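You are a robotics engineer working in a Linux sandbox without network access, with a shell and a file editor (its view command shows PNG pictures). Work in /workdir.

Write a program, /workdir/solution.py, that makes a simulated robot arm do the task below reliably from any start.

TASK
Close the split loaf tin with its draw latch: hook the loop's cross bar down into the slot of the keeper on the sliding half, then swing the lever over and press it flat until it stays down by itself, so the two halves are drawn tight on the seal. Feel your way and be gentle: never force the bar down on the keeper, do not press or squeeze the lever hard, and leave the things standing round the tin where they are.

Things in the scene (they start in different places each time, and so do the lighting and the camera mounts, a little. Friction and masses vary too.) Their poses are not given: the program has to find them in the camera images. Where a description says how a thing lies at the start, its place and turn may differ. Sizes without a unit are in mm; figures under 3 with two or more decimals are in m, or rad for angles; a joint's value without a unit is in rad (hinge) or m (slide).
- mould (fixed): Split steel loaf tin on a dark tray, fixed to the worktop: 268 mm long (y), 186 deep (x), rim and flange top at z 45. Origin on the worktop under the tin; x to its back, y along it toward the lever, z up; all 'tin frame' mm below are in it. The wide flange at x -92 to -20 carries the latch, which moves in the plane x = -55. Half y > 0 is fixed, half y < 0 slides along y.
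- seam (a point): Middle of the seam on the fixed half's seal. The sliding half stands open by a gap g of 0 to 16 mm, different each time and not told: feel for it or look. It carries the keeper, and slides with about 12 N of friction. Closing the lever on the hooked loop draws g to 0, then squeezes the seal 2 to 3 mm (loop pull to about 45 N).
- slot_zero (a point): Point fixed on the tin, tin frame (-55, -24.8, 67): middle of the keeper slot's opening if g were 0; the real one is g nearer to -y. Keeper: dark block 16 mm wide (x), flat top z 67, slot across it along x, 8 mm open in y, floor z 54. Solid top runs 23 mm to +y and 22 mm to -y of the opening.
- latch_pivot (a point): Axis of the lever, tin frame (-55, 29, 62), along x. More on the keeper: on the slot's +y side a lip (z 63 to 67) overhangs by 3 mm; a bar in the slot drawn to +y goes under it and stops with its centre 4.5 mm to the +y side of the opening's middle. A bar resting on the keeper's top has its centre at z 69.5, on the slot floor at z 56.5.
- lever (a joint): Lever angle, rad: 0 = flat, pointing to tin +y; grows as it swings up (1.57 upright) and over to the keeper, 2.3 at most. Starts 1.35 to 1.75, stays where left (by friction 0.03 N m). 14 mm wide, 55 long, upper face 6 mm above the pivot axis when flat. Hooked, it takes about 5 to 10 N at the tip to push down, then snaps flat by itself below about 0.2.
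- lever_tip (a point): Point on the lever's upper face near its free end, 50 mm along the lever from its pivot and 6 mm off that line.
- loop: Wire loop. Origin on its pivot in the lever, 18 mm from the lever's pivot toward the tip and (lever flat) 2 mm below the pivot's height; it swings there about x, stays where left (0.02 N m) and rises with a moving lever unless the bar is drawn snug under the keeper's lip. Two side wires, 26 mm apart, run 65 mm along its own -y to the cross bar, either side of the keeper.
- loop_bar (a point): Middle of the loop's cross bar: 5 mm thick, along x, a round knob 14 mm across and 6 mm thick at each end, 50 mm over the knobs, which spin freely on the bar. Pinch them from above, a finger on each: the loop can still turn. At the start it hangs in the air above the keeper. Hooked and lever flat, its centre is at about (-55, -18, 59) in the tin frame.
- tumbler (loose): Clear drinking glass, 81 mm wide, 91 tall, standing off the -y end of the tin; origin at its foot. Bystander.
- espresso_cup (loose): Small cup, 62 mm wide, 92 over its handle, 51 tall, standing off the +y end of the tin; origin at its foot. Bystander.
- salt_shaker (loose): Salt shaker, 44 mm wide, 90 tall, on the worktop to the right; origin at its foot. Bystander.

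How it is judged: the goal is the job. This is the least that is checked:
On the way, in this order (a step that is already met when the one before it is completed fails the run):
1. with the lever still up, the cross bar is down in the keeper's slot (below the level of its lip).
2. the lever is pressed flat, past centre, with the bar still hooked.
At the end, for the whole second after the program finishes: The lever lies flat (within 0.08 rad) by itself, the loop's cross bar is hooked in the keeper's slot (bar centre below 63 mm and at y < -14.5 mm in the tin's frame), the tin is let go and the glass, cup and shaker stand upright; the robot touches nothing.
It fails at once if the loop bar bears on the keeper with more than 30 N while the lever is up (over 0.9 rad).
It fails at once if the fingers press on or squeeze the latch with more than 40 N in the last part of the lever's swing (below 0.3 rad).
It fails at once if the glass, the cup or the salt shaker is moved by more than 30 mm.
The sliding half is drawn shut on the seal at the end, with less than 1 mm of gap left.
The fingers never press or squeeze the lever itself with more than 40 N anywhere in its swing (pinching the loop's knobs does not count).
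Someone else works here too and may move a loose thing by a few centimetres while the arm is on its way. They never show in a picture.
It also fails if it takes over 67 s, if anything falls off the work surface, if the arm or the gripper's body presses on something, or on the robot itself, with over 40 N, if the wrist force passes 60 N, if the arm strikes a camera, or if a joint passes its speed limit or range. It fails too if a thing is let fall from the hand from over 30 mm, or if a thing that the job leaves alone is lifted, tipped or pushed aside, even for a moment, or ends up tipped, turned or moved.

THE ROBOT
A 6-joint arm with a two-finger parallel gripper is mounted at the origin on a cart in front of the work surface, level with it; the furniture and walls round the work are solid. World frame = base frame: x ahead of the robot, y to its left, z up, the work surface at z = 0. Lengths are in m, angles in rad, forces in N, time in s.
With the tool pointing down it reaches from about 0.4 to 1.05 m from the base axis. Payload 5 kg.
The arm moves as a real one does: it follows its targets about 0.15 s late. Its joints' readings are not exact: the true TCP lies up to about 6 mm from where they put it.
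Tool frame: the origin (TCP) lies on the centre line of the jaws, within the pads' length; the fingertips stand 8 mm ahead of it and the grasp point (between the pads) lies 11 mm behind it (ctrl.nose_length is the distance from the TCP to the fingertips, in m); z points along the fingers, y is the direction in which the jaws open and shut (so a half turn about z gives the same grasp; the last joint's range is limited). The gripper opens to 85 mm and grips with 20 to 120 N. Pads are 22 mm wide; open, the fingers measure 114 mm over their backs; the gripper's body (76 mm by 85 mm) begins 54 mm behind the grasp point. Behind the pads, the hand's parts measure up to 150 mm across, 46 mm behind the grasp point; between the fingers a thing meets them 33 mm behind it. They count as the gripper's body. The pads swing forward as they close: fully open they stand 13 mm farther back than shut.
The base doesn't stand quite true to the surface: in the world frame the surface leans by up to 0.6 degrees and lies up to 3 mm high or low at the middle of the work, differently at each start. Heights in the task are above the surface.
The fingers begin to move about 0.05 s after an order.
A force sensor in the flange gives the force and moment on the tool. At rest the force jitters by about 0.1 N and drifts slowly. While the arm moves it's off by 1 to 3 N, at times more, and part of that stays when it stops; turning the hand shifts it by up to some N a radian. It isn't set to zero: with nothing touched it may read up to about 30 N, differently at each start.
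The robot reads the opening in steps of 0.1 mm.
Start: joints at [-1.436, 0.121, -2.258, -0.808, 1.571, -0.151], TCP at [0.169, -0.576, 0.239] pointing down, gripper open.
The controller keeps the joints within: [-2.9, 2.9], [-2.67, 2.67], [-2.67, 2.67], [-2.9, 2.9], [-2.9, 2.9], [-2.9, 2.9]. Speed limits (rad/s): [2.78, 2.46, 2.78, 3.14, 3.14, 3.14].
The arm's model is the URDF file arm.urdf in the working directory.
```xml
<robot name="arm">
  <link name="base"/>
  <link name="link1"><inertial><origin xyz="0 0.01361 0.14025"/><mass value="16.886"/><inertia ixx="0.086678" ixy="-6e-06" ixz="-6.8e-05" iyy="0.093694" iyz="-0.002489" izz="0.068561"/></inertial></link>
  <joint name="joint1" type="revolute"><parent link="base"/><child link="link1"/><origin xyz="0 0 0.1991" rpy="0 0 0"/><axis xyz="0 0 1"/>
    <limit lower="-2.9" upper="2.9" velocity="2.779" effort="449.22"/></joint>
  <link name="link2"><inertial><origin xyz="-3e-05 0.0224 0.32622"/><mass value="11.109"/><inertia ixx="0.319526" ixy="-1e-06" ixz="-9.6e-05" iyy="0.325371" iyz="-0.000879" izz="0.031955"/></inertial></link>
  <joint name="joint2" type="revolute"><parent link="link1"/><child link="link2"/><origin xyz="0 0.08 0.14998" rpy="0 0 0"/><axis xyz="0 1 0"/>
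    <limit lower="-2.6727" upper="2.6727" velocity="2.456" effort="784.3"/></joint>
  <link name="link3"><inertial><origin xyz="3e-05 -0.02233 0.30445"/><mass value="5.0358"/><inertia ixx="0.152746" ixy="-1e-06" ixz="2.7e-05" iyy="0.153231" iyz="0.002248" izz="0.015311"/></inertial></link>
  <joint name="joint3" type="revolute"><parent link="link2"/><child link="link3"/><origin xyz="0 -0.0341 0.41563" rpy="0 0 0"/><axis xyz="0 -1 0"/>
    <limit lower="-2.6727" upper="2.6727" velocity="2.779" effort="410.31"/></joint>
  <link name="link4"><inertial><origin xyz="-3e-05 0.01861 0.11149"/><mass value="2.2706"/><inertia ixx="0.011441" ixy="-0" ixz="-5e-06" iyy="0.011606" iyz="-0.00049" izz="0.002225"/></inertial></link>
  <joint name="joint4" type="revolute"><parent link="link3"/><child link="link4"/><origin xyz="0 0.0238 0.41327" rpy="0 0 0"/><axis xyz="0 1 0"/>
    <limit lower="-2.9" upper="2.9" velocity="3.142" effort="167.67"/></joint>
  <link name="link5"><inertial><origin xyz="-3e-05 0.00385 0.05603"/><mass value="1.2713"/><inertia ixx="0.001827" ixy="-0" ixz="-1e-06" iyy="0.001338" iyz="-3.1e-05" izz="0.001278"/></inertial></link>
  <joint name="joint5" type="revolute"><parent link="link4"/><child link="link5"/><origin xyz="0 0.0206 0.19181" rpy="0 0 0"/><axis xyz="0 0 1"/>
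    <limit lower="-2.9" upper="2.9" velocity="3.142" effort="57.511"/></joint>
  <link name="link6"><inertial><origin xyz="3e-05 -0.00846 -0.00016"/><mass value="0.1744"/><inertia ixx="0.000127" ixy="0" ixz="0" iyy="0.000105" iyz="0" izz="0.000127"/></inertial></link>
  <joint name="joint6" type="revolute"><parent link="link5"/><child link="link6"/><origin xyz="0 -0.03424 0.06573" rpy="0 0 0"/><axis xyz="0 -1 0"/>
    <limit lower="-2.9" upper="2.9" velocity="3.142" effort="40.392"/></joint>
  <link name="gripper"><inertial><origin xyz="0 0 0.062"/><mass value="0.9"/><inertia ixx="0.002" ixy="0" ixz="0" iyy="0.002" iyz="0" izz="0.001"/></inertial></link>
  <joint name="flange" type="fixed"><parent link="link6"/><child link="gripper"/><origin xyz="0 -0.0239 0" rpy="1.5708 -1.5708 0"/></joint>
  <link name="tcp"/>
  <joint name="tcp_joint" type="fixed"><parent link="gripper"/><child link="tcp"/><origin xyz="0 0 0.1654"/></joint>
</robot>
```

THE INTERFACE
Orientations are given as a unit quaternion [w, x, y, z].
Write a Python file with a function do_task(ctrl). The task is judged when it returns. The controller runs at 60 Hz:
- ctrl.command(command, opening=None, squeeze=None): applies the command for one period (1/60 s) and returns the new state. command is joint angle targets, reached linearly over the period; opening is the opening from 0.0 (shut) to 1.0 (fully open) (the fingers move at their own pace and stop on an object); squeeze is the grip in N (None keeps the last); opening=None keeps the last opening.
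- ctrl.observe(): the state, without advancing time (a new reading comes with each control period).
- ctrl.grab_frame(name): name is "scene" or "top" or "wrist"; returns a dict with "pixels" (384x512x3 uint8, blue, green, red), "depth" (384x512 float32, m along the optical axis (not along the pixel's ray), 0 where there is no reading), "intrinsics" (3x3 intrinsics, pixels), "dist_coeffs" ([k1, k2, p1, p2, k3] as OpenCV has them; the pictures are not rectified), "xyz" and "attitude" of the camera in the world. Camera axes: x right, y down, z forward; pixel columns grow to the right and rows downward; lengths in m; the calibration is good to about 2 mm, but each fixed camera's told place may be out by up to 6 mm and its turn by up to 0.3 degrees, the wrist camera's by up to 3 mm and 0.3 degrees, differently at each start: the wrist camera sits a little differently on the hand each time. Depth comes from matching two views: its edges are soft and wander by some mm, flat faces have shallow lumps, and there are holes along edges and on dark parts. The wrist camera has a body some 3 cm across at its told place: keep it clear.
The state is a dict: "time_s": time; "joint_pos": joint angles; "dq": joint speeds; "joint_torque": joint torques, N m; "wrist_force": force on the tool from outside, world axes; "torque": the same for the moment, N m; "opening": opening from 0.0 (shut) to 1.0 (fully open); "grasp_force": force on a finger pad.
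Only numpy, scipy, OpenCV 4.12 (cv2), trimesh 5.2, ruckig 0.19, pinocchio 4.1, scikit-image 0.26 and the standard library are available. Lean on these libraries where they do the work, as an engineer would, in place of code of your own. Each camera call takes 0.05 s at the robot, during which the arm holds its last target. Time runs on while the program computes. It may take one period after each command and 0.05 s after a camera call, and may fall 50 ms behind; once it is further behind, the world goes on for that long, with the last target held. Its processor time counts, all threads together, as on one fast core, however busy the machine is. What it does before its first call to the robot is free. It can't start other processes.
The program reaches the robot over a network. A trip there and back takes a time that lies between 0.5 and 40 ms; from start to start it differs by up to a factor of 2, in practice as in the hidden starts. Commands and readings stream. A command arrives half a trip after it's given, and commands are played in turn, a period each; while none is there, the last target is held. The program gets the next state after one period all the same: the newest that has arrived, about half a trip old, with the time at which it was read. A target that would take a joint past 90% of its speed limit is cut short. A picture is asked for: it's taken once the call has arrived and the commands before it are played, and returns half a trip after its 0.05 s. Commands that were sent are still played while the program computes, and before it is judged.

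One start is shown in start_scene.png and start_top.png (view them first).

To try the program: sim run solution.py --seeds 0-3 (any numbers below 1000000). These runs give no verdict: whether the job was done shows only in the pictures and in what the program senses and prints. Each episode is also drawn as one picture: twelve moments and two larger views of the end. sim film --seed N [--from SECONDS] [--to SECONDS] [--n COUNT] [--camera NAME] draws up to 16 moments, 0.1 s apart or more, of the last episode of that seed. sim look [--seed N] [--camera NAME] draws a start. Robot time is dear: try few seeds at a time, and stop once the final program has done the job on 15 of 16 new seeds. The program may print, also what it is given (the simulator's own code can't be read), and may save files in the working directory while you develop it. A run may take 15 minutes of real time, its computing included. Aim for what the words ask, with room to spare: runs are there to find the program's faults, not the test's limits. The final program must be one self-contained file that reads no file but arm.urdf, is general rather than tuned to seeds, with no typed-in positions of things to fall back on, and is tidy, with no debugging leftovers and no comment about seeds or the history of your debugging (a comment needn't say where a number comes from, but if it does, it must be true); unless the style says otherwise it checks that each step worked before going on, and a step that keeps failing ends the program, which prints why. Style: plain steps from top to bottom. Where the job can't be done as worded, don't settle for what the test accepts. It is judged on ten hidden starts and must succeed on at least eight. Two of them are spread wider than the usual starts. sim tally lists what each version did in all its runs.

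View /workdir/start_scene.png

View /workdir/start_top.png

```bash
cd /workdir; ls -la; sim --help; cat arm.urdf | head -50; nproc
```

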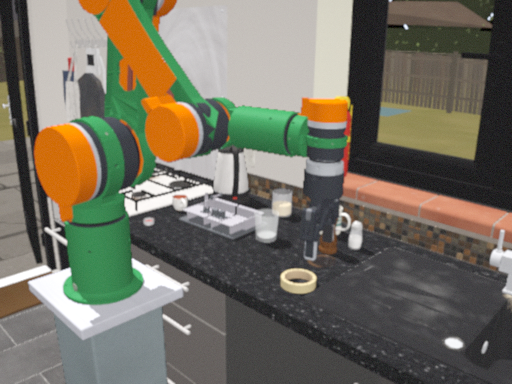

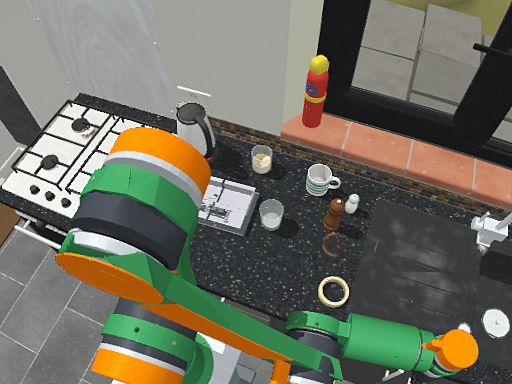

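```text
total 660
drwxr-xr-x  3 agent agent   4096 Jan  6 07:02 .
drwxr-xr-x 23 root  root    4096 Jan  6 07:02 ..
-rw-r--r--  1 agent agent   3063 Jan  1  1970 arm.urdf
drwxr-xr-x  2 agent agent   4096 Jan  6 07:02 pics
-rw-r--r--  1 agent agent 333123 Jan  1  1970 start_scene.png
-rw-r--r--  1 agent agent 323453 Jan  1  1970 start_top.png
usage: sim [-h] {run,look,film,tally} ...

positional arguments:
  {run,look,film,tally}

options:
  -h, --help            show this help message and exit
<robot name="arm">
  <link name="base"/>
  <link name="link1"><inertial><origin xyz="0 0.01361 0.14025"/><mass value="16.886"/><inertia ixx="0.086678" ixy="-6e-06" ixz="-6.8e-05" iyy="0.093694" iyz="-0.002489" izz="0.068561"/></inertial></link>
  <joint name="joint1" type="revolute"><parent link="base"/><child link="link1"/><origin xyz="0 0 0.1991" rpy="0 0 0"/><axis xyz="0 0 1"/>
    <limit lower="-2.9" upper="2.9" velocity="2.779" effort="449.22"/></joint>
  <link name="link2"><inertial><origin xyz="-3e-05 0.0224 0.32622"/><mass value="11.109"/><inertia ixx="0.319526" ixy="-1e-06" ixz="-9.6e-05" iyy="0.325371" iyz="-0.000879" izz="0.031955"/></inertial></link>
  <joint name="joint2" type="revolute"><parent link="link1"/><child link="link2"/><origin xyz="0 0.08 0.14998" rpy="0 0 0"/><axis xyz="0 1 0"/>
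    <limit lower="-2.6727" upper="2.6727" velocity="2.456" effort="784.3"/></joint>
  <link name="link3"><inertial><origin xyz="3e-05 -0.02233 0.30445"/><mass value="5.0358"/><inertia ixx="0.152746" ixy="-1e-06" ixz="2.7e-05" iyy="0.153231" iyz="0.002248" izz="0.015311"/></inertial></link>
  <joint name="joint3" type="revolute"><parent link="link2"/><child link="link3"/><origin xyz="0 -0.0341 0.41563" rpy="0 0 0"/><axis xyz="0 -1 0"/>
    <limit lower="-2.6727" upper="2.6727" velocity="2.779" effort="410.31"/></joint>
  <link name="link4"><inertial><origin xyz="-3e-05 0.01861 0.11149"/><mass value="2.2706"/><inertia ixx="0.011441" ixy="-0" ixz="-5e-06" iyy="0.011606" iyz="-0.00049" izz="0.002225"/></inertial></link>
  <joint name="joint4" type="revolute"><parent link="link3"/><child link="link4"/><origin xyz="0 0.0238 0.41327" rpy="0 0 0"/><axis xyz="0 1 0"/>
    <limit lower="-2.9" upper="2.9" velocity="3.142" effort="167.67"/></joint>
  <link name="link5"><inertial><origin xyz="-3e-05 0.00385 0.05603"/><mass value="1.2713"/><inertia ixx="0.001827" ixy="-0" ixz="-1e-06" iyy="0.001338" iyz="-3.1e-05" izz="0.001278"/></inertial></link>
  <joint name="joint5" type="revolute"><parent link="link4"/><child link="link5"/><origin xyz="0 0.0206 0.19181" rpy="0 0 0"/><axis xyz="0 0 1"/>
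    <limit lower="-2.9" upper="2.9" velocity="3.142" effort="57.511"/></joint>
  <link name="link6"><inertial><origin xyz="3e-05 -0.00846 -0.00016"/><mass value="0.1744"/><inertia ixx="0.000127" ixy="0" ixz="0" iyy="0.000105" iyz="0" izz="0.000127"/></inertial></link>
  <joint name="joint6" type="revolute"><parent link="link5"/><child link="link6"/><origin xyz="0 -0.03424 0.06573" rpy="0 0 0"/><axis xyz="0 -1 0"/>
    <limit lower="-2.9" upper="2.9" velocity="3.142" effort="40.392"/></joint>
  <link name="gripper"><inertial><origin xyz="0 0 0.062"/><mass value="0.9"/><inertia ixx="0.002" ixy="0" ixz="0" iyy="0.002" iyz="0" izz="0.001"/></inertial></link>
  <joint name="flange" type="fixed"><parent link="link6"/><child link="gripper"/><origin xyz="0 -0.0239 0" rpy="1.5708 -1.5708 0"/></joint>
  <link name="tcp"/>
  <joint name="tcp_joint" type="fixed"><parent link="gripper"/><child link="tcp"/><origin xyz="0 0 0.1654"/></joint>
</robot>4
```

```bash
cd /workdir; sim run --help; sim look --help; sim film --help; sim tally --help; ls pics; for s in 1 2 3; do sim look --seed $s --camera top; done; sim look --seed 1 --camera wrist;  sim look --seed 1 --camera scene
```

```text
usage: sim run [-h] [--seeds SEEDS] [--film] program

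positional arguments:
  program

options:
  -h, --help     show this help message and exit
  --seeds SEEDS
  --film
usage: sim look [-h] [--seed SEED] [--camera CAMERA]

options:
  -h, --help       show this help message and exit
  --seed SEED
  --camera CAMERA
usage: sim film [-h] [--seed SEED] [--from START] [--to STOP] [--n N]
                [--camera CAMERA]

options:
  -h, --help       show this help message and exit
  --seed SEED
  --from START
  --to STOP
  --n N
  --camera CAMERA
usage: sim tally [-h] [program]

positional arguments:
  program

options:
  -h, --help  show this help message and exit
picture: /workdir/pics/look_1.png
picture: /workdir/pics/look_2.png
picture: /workdir/pics/look_3.png
picture: /workdir/pics/look_4.png
picture: /workdir/pics/look_5.png
```

View /workdir/pics/look_1.png

View /workdir/pics/look_2.png

View /workdir/pics/look_3.png

View /workdir/pics/look_4.png

View /workdir/pics/look_5.png

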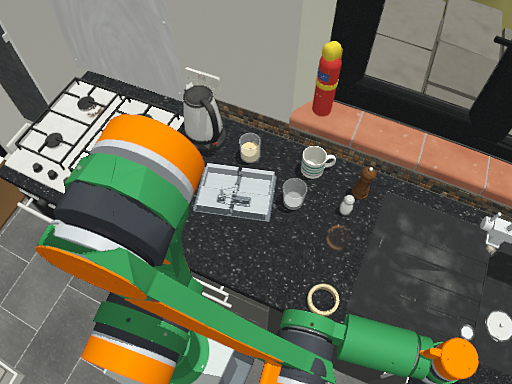

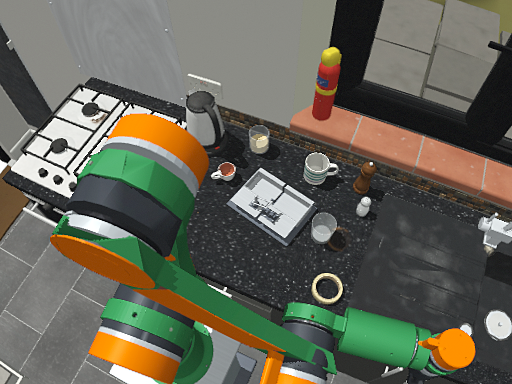

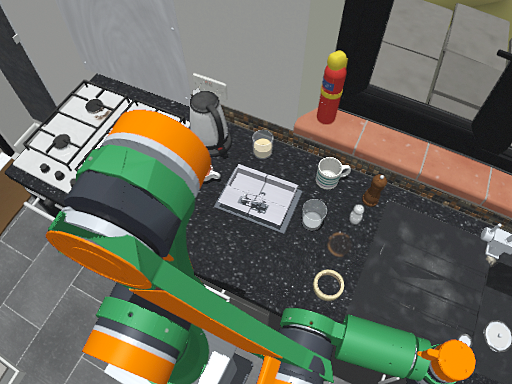

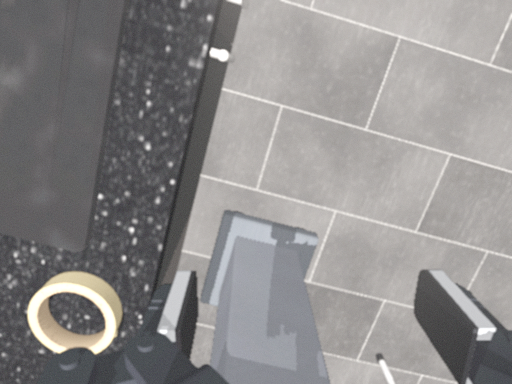

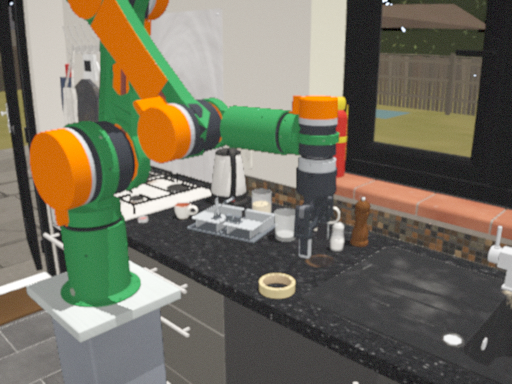

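```bash
cd /workdir; mkdir -p dev data; cat > dev/grab0.py <<'E'
import pickle, numpy as np, time
def do_task(ctrl):
    s=ctrl.observe(); print(s, ctrl.nose_length, [a for a in dir(ctrl) if not a.startswith('_')])
    out={'s':s}
    for n in ('scene','top','wrist'):
        f=ctrl.grab_frame(n); out[n]=f
        print(n,{k:v for k,v in f.items() if k not in('pixels','depth')})
    pickle.dump(out,open('/workdir/data/start_%d.pkl'%int(time.time()*1000%1e8),'wb'))
E
sim run dev/grab0.py --seeds 0-1; ls data
```

```text
seed 0: ran (1.47 s)
  peaks (forces smoothed over 0.04 s; joint_speed as a share of its limit): {'wrist_N': 0.03, 'joint_speed': 0.0}
  printed:
    {'time_s': 0.0, 'joint_pos': array([-1.43610973,  0.12126594, -2.25808573, -0.80825162,  1.57080007,
           -0.15112875]), 'dq': array([ 0.00133055, -0.00076676, -0.00289135, -0.00065793, -0.0018961 ,
           -0.00021935]), 'joint_torque': array([-8.03832172e-02, -5.24620872e+01,  3.97966851e+01, -1.00001225e+01,
           -1.03957276e-02,  1.83886898e-02]), 'wrist_force': array([  3.8915987 ,   6.9060773 , -11.53109027]), 'torque': array([ 0.23874339, -0.02261458,  0.06812497]), 'grasp_force': 0.0, 'opening': 1.0000819672131147} 0.008 ['PlanningError', 'command', 'grab_frame', 'nose_length', 'observe']
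    scene {'intrinsics': array([[480.66841838,   0.        , 249.47353301],
           [  0.        , 480.66841838, 204.99660648],
           [  0.        ,   0.        ,   1.        ]]), 'dist_coeffs': array([-0.12801182,  0.        ,  0.        ,  0.        ,  0.        ]), 'xyz': array([-0.54836899, -1.11307019,  0.61181451]), 'attitude': array([-0.54467947,  0.74229016, -0.32559114,  0.21522081])}
    top {'intrinsics': array([[394.74696366,   0.        , 253.83404551],
           [  0.        , 394.74696366, 190.49474641],
           [  0.        ,   0.        ,   1.        ]]), 'dist_coeffs': array([-0.13346019,  0.        ,  0.        ,  0.        ,  0.        ]), 'xyz': array([-0.04697683, -0.29093068,  1.21555791]), 'attitude': array([-0.23263933,  0.81274818, -0.51391825,  0.14562754])}
    wrist {'intrinsics': array([[381.92925349,   0.        , 248.06360777],
           [  0.        , 381.92925349, 192.25773253],
           [  0.        ,   0.        ,   1.        ]]), 'dist_coeffs': array([-0.02148834,  0.        ,  0.        ,  0.        ,  0.        ]), 'xyz': array([ 0.21592892, -0.64794991,  0.37312519]), 'attitude': array([-0.02368349, -0.14032849,  0.97665084,  0.16093523])}
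seed 1: ran (1.47 s)
  peaks (forces smoothed over 0.04 s; joint_speed as a share of its limit): {'wrist_N': 0.03, 'joint_speed': 0.0}
  printed:
    {'time_s': 0.0, 'joint_pos': array([-1.43610111,  0.12127973, -2.25809546, -0.8080136 ,  1.57080305,
           -0.15109314]), 'dq': array([-0.00051129,  0.00057712, -0.00277125, -0.0006346 ,  0.00285131,
            0.00235186]), 'joint_torque': array([ 3.82128536e-01, -5.28342506e+01,  3.96525718e+01, -8.39191091e+00,
            4.90250623e-02,  4.25471240e-02]), 'wrist_force': array([ 0.86996473, -6.99271643, -2.98448149]), 'torque': array([0.02499606, 0.00152168, 0.02076604]), 'grasp_force': 0.0, 'opening': 1.0000819672131147} 0.008 ['PlanningError', 'command', 'grab_frame', 'nose_length', 'observe']
    scene {'intrinsics': array([[480.66841838,   0.        , 249.47353301],
           [  0.        , 480.66841838, 204.99660648],
           [  0.        ,   0.        ,   1.        ]]), 'dist_coeffs': array([-0.12801182,  0.        ,  0.        ,  0.        ,  0.        ]), 'xyz': array([-0.52714872, -1.09092292,  0.62731326]), 'attitude': array([-0.53741732,  0.74906196, -0.31760003,  0.2218536 ])}
    top {'intrinsics': array([[394.74696366,   0.        , 253.83404551],
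           [  0.        , 394.74696366, 190.49474641],
           [  0.        ,   0.        ,   1.        ]]), 'dist_coeffs': array([-0.13346019,  0.        ,  0.        ,  0.        ,  0.        ]), 'xyz': array([-0.03737251, -0.29418772,  1.21493718]), 'attitude': array([-0.22233455,  0.81183228, -0.52323161,  0.13313295])}
    wrist {'intrinsics': array([[381.92925349,   0.        , 248.06360777],
           [  0.        , 381.92925349, 192.25773253],
           [  0.        ,   0.        ,   1.        ]]), 'dist_coeffs': array([-0.02148834,  0.        ,  0.        ,  0.        ,  0.        ]), 'xyz': array([ 0.21592496, -0.64793113,  0.37304144]), 'attitude': array([-0.02368253, -0.14032639,  0.97663074,  0.16105913])}
2 run
start_19091156.pkl
start_19093215.pkl
```

```bash
cd /workdir; cat > dev/common.py <<'E'
import numpy as np, cv2, pickle, glob, pinocchio as pin
from scipy.spatial.transform import Rotation as Rot
np.set_printoptions(precision=4,suppress=True,linewidth=150)
model=pin.buildModelFromUrdf('/workdir/arm.urdf'); data=model.createData(); TCP=model.getFrameId('tcp')
def fk(q):
    pin.framesForwardKinematics(model,data,np.array(q)); return data.oMf[TCP].homogeneous.copy()
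def camR(f):
    w,x,y,z=f['attitude']; return Rot.from_quat([x,y,z,w]).as_matrix()
def cloud(f):
    h,w=f['depth'].shape
    uv=np.stack(np.meshgrid(np.arange(w),np.arange(h)),-1).reshape(-1,1,2).astype(np.float32)
    n=cv2.undistortPoints(uv,f['intrinsics'],f['dist_coeffs']).reshape(h,w,2)
    p=np.dstack([n,np.ones((h,w))])*f['depth'][...,None]
    return p@camR(f).T+f['xyz']
E
cat > dev/a0.py <<'E'
from common import *
ims=[]
for fn in sorted(glob.glob('../data/start_*')):
    d=pickle.load(open(fn,'rb'))
    T=fk(d['s']['joint_pos']); f=d['wrist']
    print(T); print(T[:3,:3].T@(f['xyz']-T[:3,3])); print(T[:3,:3].T@camR(f))
    row=[]
    for n in('top','scene'):
        f=d[n]; P=cloud(f)[f['depth']>0]; C=f['pixels'][f['depth']>0]
        o=np.argsort(P[:,2]); P=P[o];C=C[o]; m=P[:,2]<0.5; P=P[m];C=C[m]
        im=np.zeros((400,400,3),np.uint8); hz=im.copy()
        for p,c in zip(P,C):
            u=int((0.7-p[1])/0.0035); v=int((1.2-p[0])/0.0035)
            if 0<=u<400 and 0<=v<400:
                im[v:v+2,u:u+2]=c; hz[v:v+2,u:u+2]=np.clip((p[2]+0.02)/0.15,0,1)*255
        row+=[im,cv2.applyColorMap(hz,cv2.COLORMAP_TURBO)]
    ims.append(np.hstack(row))
cv2.imwrite('../pics/a.png',np.vstack(ims))
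E
cd dev; python a0.py
```

View /workdir/pics/a.png

```text
[[ 0.2819 -0.9594 -0.0001  0.1691]
 [-0.9594 -0.2819  0.0006 -0.5756]
 [-0.0006 -0.0001 -1.      0.2391]
 [ 0.      0.      0.      1.    ]]
[ 0.0825 -0.0245 -0.134 ]
[[-0.0002 -0.9472 -0.3207]
 [ 1.     -0.0006  0.001 ]
 [-0.0012 -0.3207  0.9472]]
[[ 0.2819 -0.9594 -0.      0.1691]
 [-0.9594 -0.2819  0.0003 -0.5756]
 [-0.0003 -0.0001 -1.      0.2391]
 [ 0.      0.      0.      1.    ]]
[ 0.0825 -0.0245 -0.134 ]
[[-0.0002 -0.9472 -0.3207]
 [ 1.     -0.0006  0.001 ]
 [-0.0011 -0.3207  0.9472]]
```

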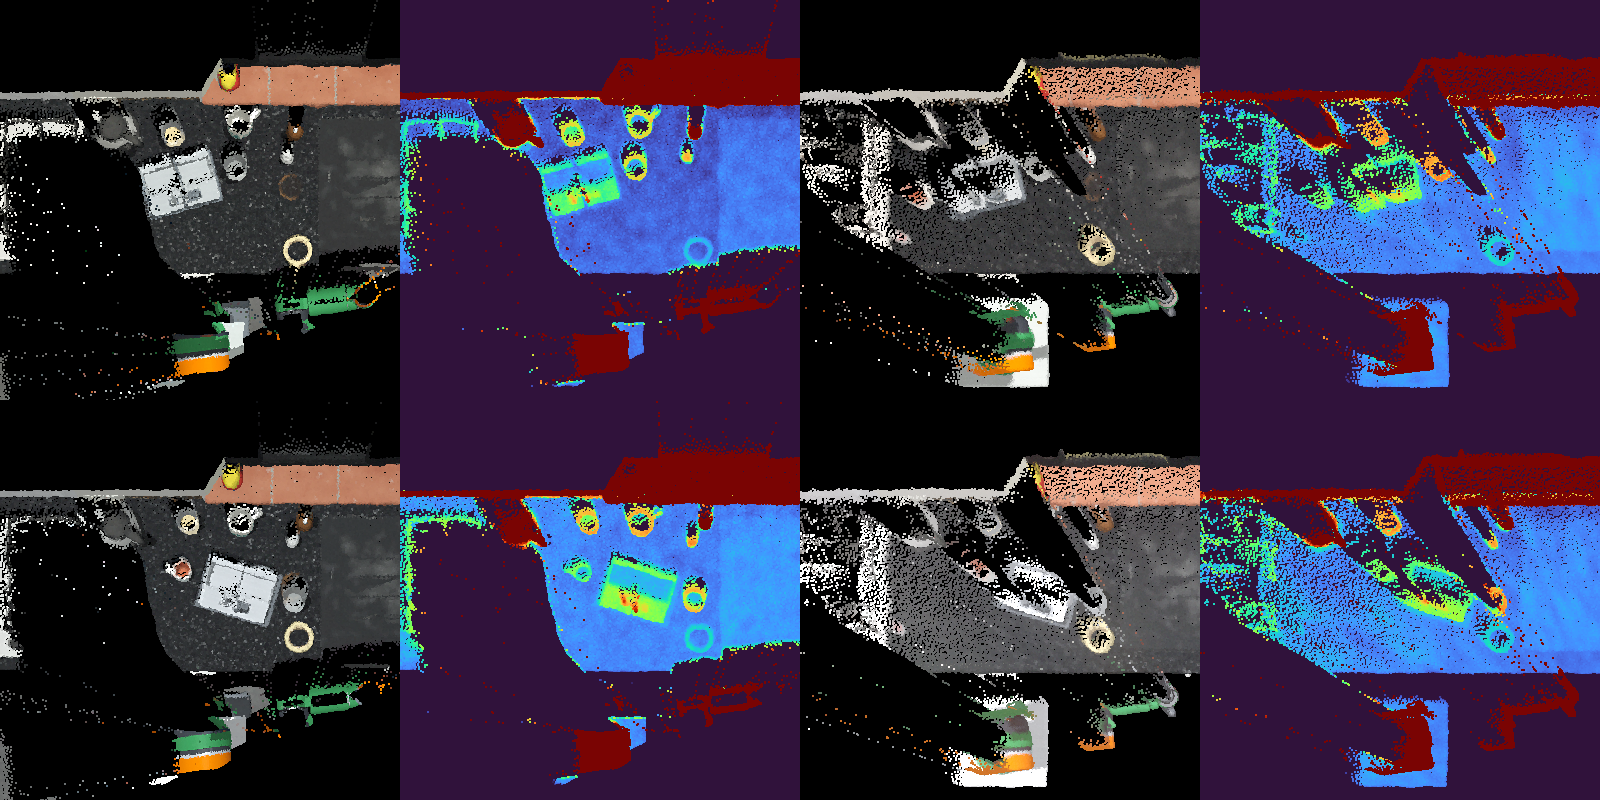

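```bash
cd /workdir; cat > dev/grab1.py <<'E'
import pickle, time, numpy as np, cv2, pinocchio as pin
from scipy.spatial.transform import Rotation as Rot
model=pin.buildModelFromUrdf('arm.urdf'); data=model.createData(); TCP=model.getFrameId('tcp')
def fk(q):
    pin.framesForwardKinematics(model,data,np.array(q)); return data.oMf[TCP].homogeneous.copy()
def ik(p,R,q):
    q=q.copy()
    for i in range(100):
        T=fk(q); e=np.r_[p-T[:3,3],pin.log3(R@T[:3,:3].T)]
        if np.abs(e).max()<1e-6: break
        J=pin.computeFrameJacobian(model,data,q,TCP,pin.LOCAL_WORLD_ALIGNED)
        d=np.linalg.solve(J.T@J+1e-6*np.eye(6),J.T@e); q+=d*min(1,0.3/np.abs(d).max())
    return q
def camR(f):
    w,x,y,z=f['attitude']; return Rot.from_quat([x,y,z,w]).as_matrix()
def cloud(f):
    h,w=f['depth'].shape
    uv=np.stack(np.meshgrid(np.arange(w),np.arange(h)),-1).reshape(-1,1,2).astype(np.float32)
    n=cv2.undistortPoints(uv,f['intrinsics'],f['dist_coeffs']).reshape(h,w,2)
    return (np.dstack([n,np.ones((h,w))])*f['depth'][...,None])@camR(f).T+f['xyz']
def down(yaw):
    c,s=np.cos(yaw),np.sin(yaw); return np.array([[c,s,0],[s,-c,0],[0,0,-1.]])
def do_task(ctrl):
    out={n:ctrl.grab_frame(n) for n in('top','scene')}
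    f=out['top'];P=cloud(f)
    m=(f['depth']>0)&(P[...,2]>0.005)&(P[...,2]<0.065)&(f['pixels'].min(2)>130)&(abs(P[...,1])<0.3)&(P[...,0]>0.35)&(P[...,0]<0.8)
    m=cv2.morphologyEx(m.astype(np.uint8),cv2.MORPH_CLOSE,np.ones((3,3)))&(f['depth']>0)&(P[...,2]<0.08)
    n,l,st,_=cv2.connectedComponentsWithStats(m); k=1+np.argmax(st[1:,4])
    (cx,cy),(w,h),a=cv2.minAreaRect(P[l==k][:,:2].astype(np.float32)); a=np.radians((a+45)%90-45)
    print(cx,cy,w,h,a); out['guess']=(cx,cy,a)
    ex=np.array([np.cos(a),np.sin(a),0]);ey=np.array([-np.sin(a),np.cos(a),0]);o=np.array([cx,cy,0])
    q=ctrl.observe()['joint_pos'].copy(); out['w']=[]
    def go(x,y,z,yaw,op=1.0,T=None):
        nonlocal q
        seed=q.copy()
        if q[0]<-1: seed[0]=0
        R=down(a+yaw); 
        seed[5]=seed[0]-(a+yaw)+0.0
        q1=ik(o+ex*x+ey*y+[0,0,z],R,seed); T=T or max(1.0,np.abs(q1-q).max()*1.1)
        for s in np.linspace(0,1,int(T*60)): ctrl.command(q+(q1-q)*s**3*(10-15*s+6*s*s),op)
        q=q1
        for i in range(25): s=ctrl.command(q)
        f=ctrl.grab_frame('wrist'); f['s']=s; out['w'].append(f); print(np.round(q,2),np.round(s['wrist_force'],1),np.round(fk(s['joint_pos'])[:3,3]-fk(q)[:3,3],5))
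    for s in np.linspace(0,1,50):
        T=fk(q) if s==0 else T
        qq=ik(T[:3,3]+[0,0,0.08*s**3*(10-15*s+6*s*s)],T[:3,:3],q); ctrl.command(qq)
    q=qq
    go(-0.02,0,0.30,-np.pi/2)
    go(-0.055,-0.02,0.17,-np.pi/2)
    go(-0.055,-0.03,0.145,-np.pi/2,0.8)
    go(-0.055,-0.03,0.17,-np.pi/2,0.6)
    go(-0.055,-0.03,0.17,-np.pi/2,0.0)
    go(-0.09,0,0.17,0)
    go(-0.055,-0.02,0.17,np.pi/2)
    go(-0.02,0,0.30,np.pi/2)
    pickle.dump(out,open('/workdir/data/g1_%d.pkl'%int(time.time()*1000%1e8),'wb'))
E
sim run dev/grab1.py --seeds 1; cat > dev/a1.py <<'E'
from common import *
d=pickle.load(open(sorted(glob.glob('../data/g1_*'))[-1],'rb'))
ims=[f['pixels'] for f in d['w']]
hs=[]
for f in d['w']:
    z=cloud(f)[...,2]; h=cv2.applyColorMap((np.clip(z/0.13,0,1)*255).astype(np.uint8),cv2.COLORMAP_TURBO); h[f['depth']==0]=0; hs.append(h)
cv2.imwrite('../pics/a.png',np.vstack([np.hstack(ims[:4]),np.hstack(hs[:4]),np.hstack(ims[4:]),np.hstack(hs[4:])]))
E
cd dev; python a1.py
```

View /workdir/pics/a.png

```text
seed 1: ran (16.04 s)
  peaks (forces smoothed over 0.04 s; joint_speed as a share of its limit): {'wrist_N': 2.15, 'joint_speed': 0.61}
  printed:
    0.5671921372413635 0.07437653839588165 0.1900419145822525 0.25833970308303833 0.271241925049648
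    [-0.04 -0.12 -2.31 -0.61  1.57  1.26] [ 0.6 -6.7 -3.5] [ 0.00025 -0.00144 -0.0002 ]
    [-0.1   0.15 -2.5  -1.09  1.57  1.2 ] [ 0.1 -6.4 -3.5] [0.00092 0.00019 0.00213]
    [-0.11  0.25 -2.51 -1.19  1.57  1.18] [ 0.9 -6.6 -2.3] [1.3e-04 6.0e-05 3.2e-04]
    [-0.11  0.16 -2.5  -1.09  1.57  1.18] [ 1.2 -7.1 -3.4] [-1.2e-04 -4.0e-05 -3.2e-04]
    [-0.11  0.16 -2.5  -1.09  1.57  1.18] [ 1.3 -7.  -2.8] [ 0.e+00 -3.e-05  1.e-05]
    [-0.08  0.08 -2.6  -1.11  1.57 -0.36] [ 3.5  0.7 -3.2] [ 2.4e-04 -7.0e-05  2.5e-04]
    [-0.1   0.15 -2.5  -1.09  1.57 -1.94] [-6.   1.8 -2.9] [-1.3e-04  8.0e-05  4.0e-05]
    [-0.04 -0.12 -2.31 -0.61  1.57 -1.88] [-5.1  2.5 -2.9] [-0.00034 -0.00029 -0.00237]
seed 1 drawn, picture: /workdir/pics/film_3_1.png
1 run
```

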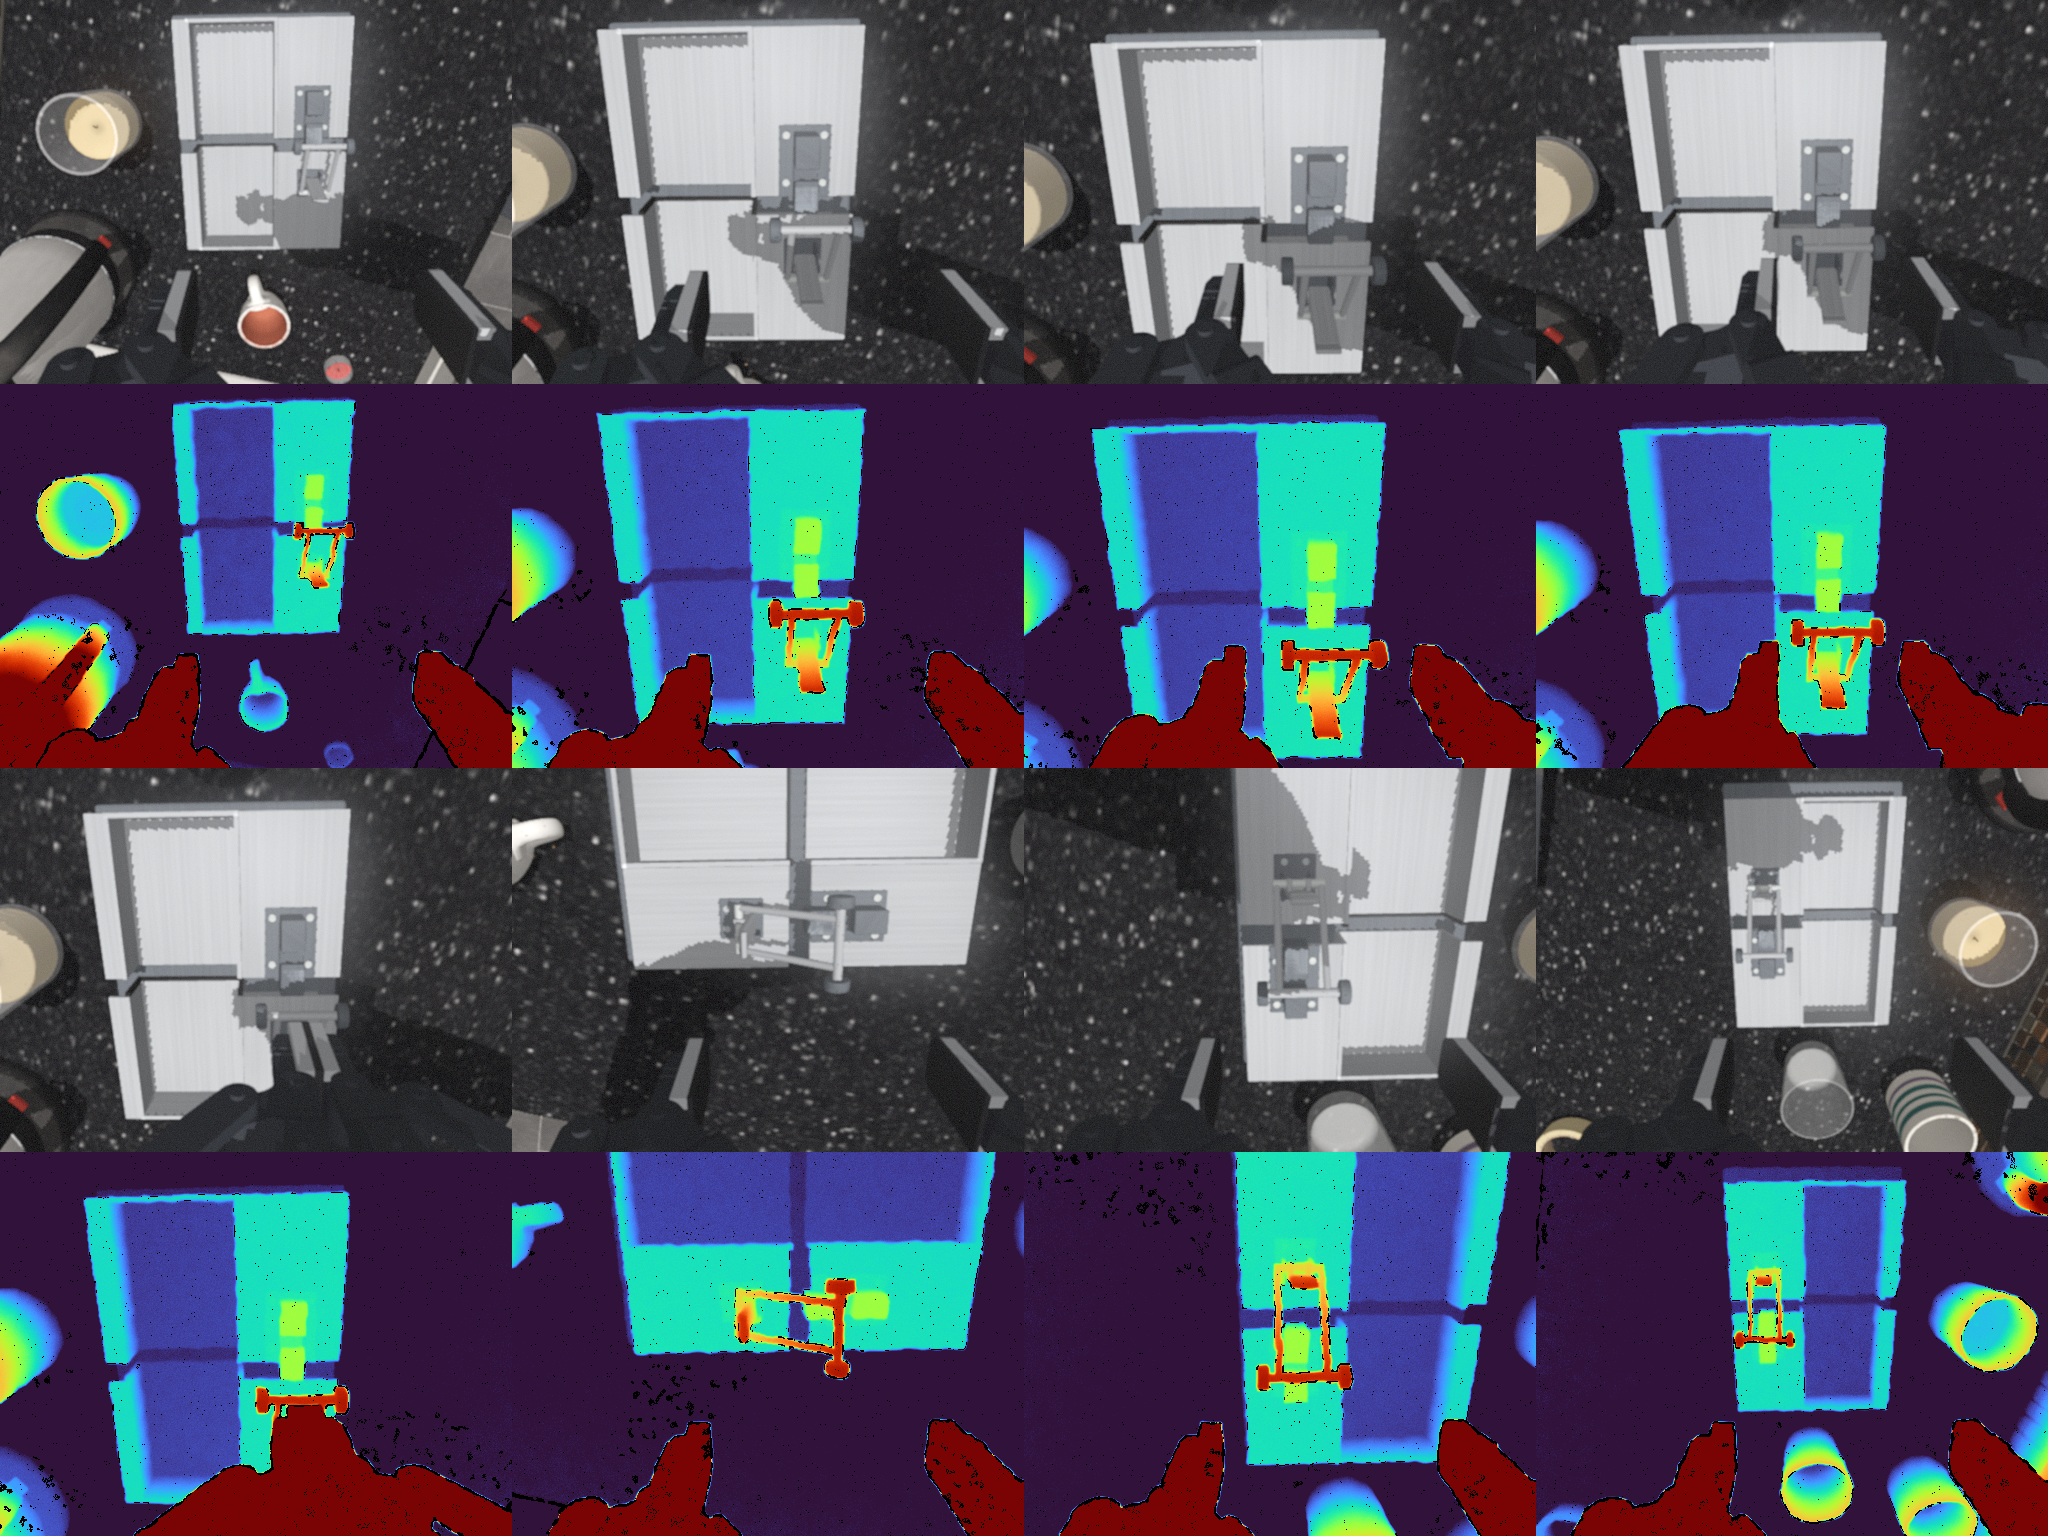

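```bash
cd /workdir/dev; python -c "import matplotlib; print(matplotlib.__version__)"; cat > a2.py <<'E'
from common import *
d=pickle.load(open(sorted(glob.glob('../data/g1_*'))[-1],'rb'))
cx,cy,a=d['guess']; R=Rot.from_euler('z',a).as_matrix()
def plot(P,C,ax,lim,sc):
    W=int((lim[1]-lim[0])*sc);H=int((lim[3]-lim[2])*sc); im=np.zeros((H,W,3),np.uint8)
    for g in range(int(np.ceil(lim[0]/10))*10,lim[1],10): im[:,int((g-lim[0])*sc)]=70 if g%50==0 else 35
    for g in range(int(np.ceil(lim[2]/10))*10,lim[3],10): im[H-1-int((g-lim[2])*sc)]=70 if g%50==0 else 35
    u=((P[:,ax[0]]-lim[0])*sc).astype(int); v=H-1-((P[:,ax[1]]-lim[2])*sc).astype(int); m=(u>=0)&(u<W-1)&(v>=0)&(v<H-1)
    for du in(0,1):
        for dv in (0,1): im[v[m]+dv,u[m]+du]=C[m]
    return im
rows=[]
for i in (0,1,5,6):
    f=d['w'][i]; m=f['depth']>0; P=((cloud(f)-[cx,cy,0])@R)[m]*1000
    P=P[np.argsort(P[:,2])]; P=P[P[:,2]<145]
    C=cv2.applyColorMap((np.clip(P[:,2]/130,0,1)*255).astype(np.uint8)[:,None],cv2.COLORMAP_TURBO)[:,0]
    A=plot(P,C,(1,0),(-160,160,-110,110),2)
    m=(abs(P[:,0]+55)<32); Q=P[m]; C=cv2.applyColorMap((np.clip((Q[:,0]+87)/64,0,1)*255).astype(np.uint8)[:,None],cv2.COLORMAP_TURBO)[:,0]
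    B=plot(Q,C,(1,2),(-90,70,35,145),4)
    m=(abs(P[:,1])<70); Q=P[m]; C=cv2.applyColorMap((np.clip((Q[:,1]+70)/140,0,1)*255).astype(np.uint8)[:,None],cv2.COLORMAP_TURBO)[:,0]
    D=plot(Q,C,(0,2),(-100,0,35,145),4)
    rows.append(np.hstack([A,B,D]))
cv2.imwrite('../pics/a.png',np.vstack(rows))
cv2.imwrite('../pics/b.png',np.hstack([cv2.resize(d['w'][1]['pixels'][110:320,230:380],None,fx=4,fy=4,interpolation=cv2.INTER_CUBIC),cv2.resize(d['w'][5]['pixels'][50:260,190:400],None,fx=4,fy=4,interpolation=cv2.INTER_CUBIC)]))
E
python a2.py
```

View /workdir/pics/a.png

View /workdir/pics/b.png

```text
Traceback (most recent call last):
  File "<string>", line 1, in <module>
    import matplotlib; print(matplotlib.__version__)
    ^^^^^^^^^^^^^^^^^
ModuleNotFoundError: No module named 'matplotlib'
```

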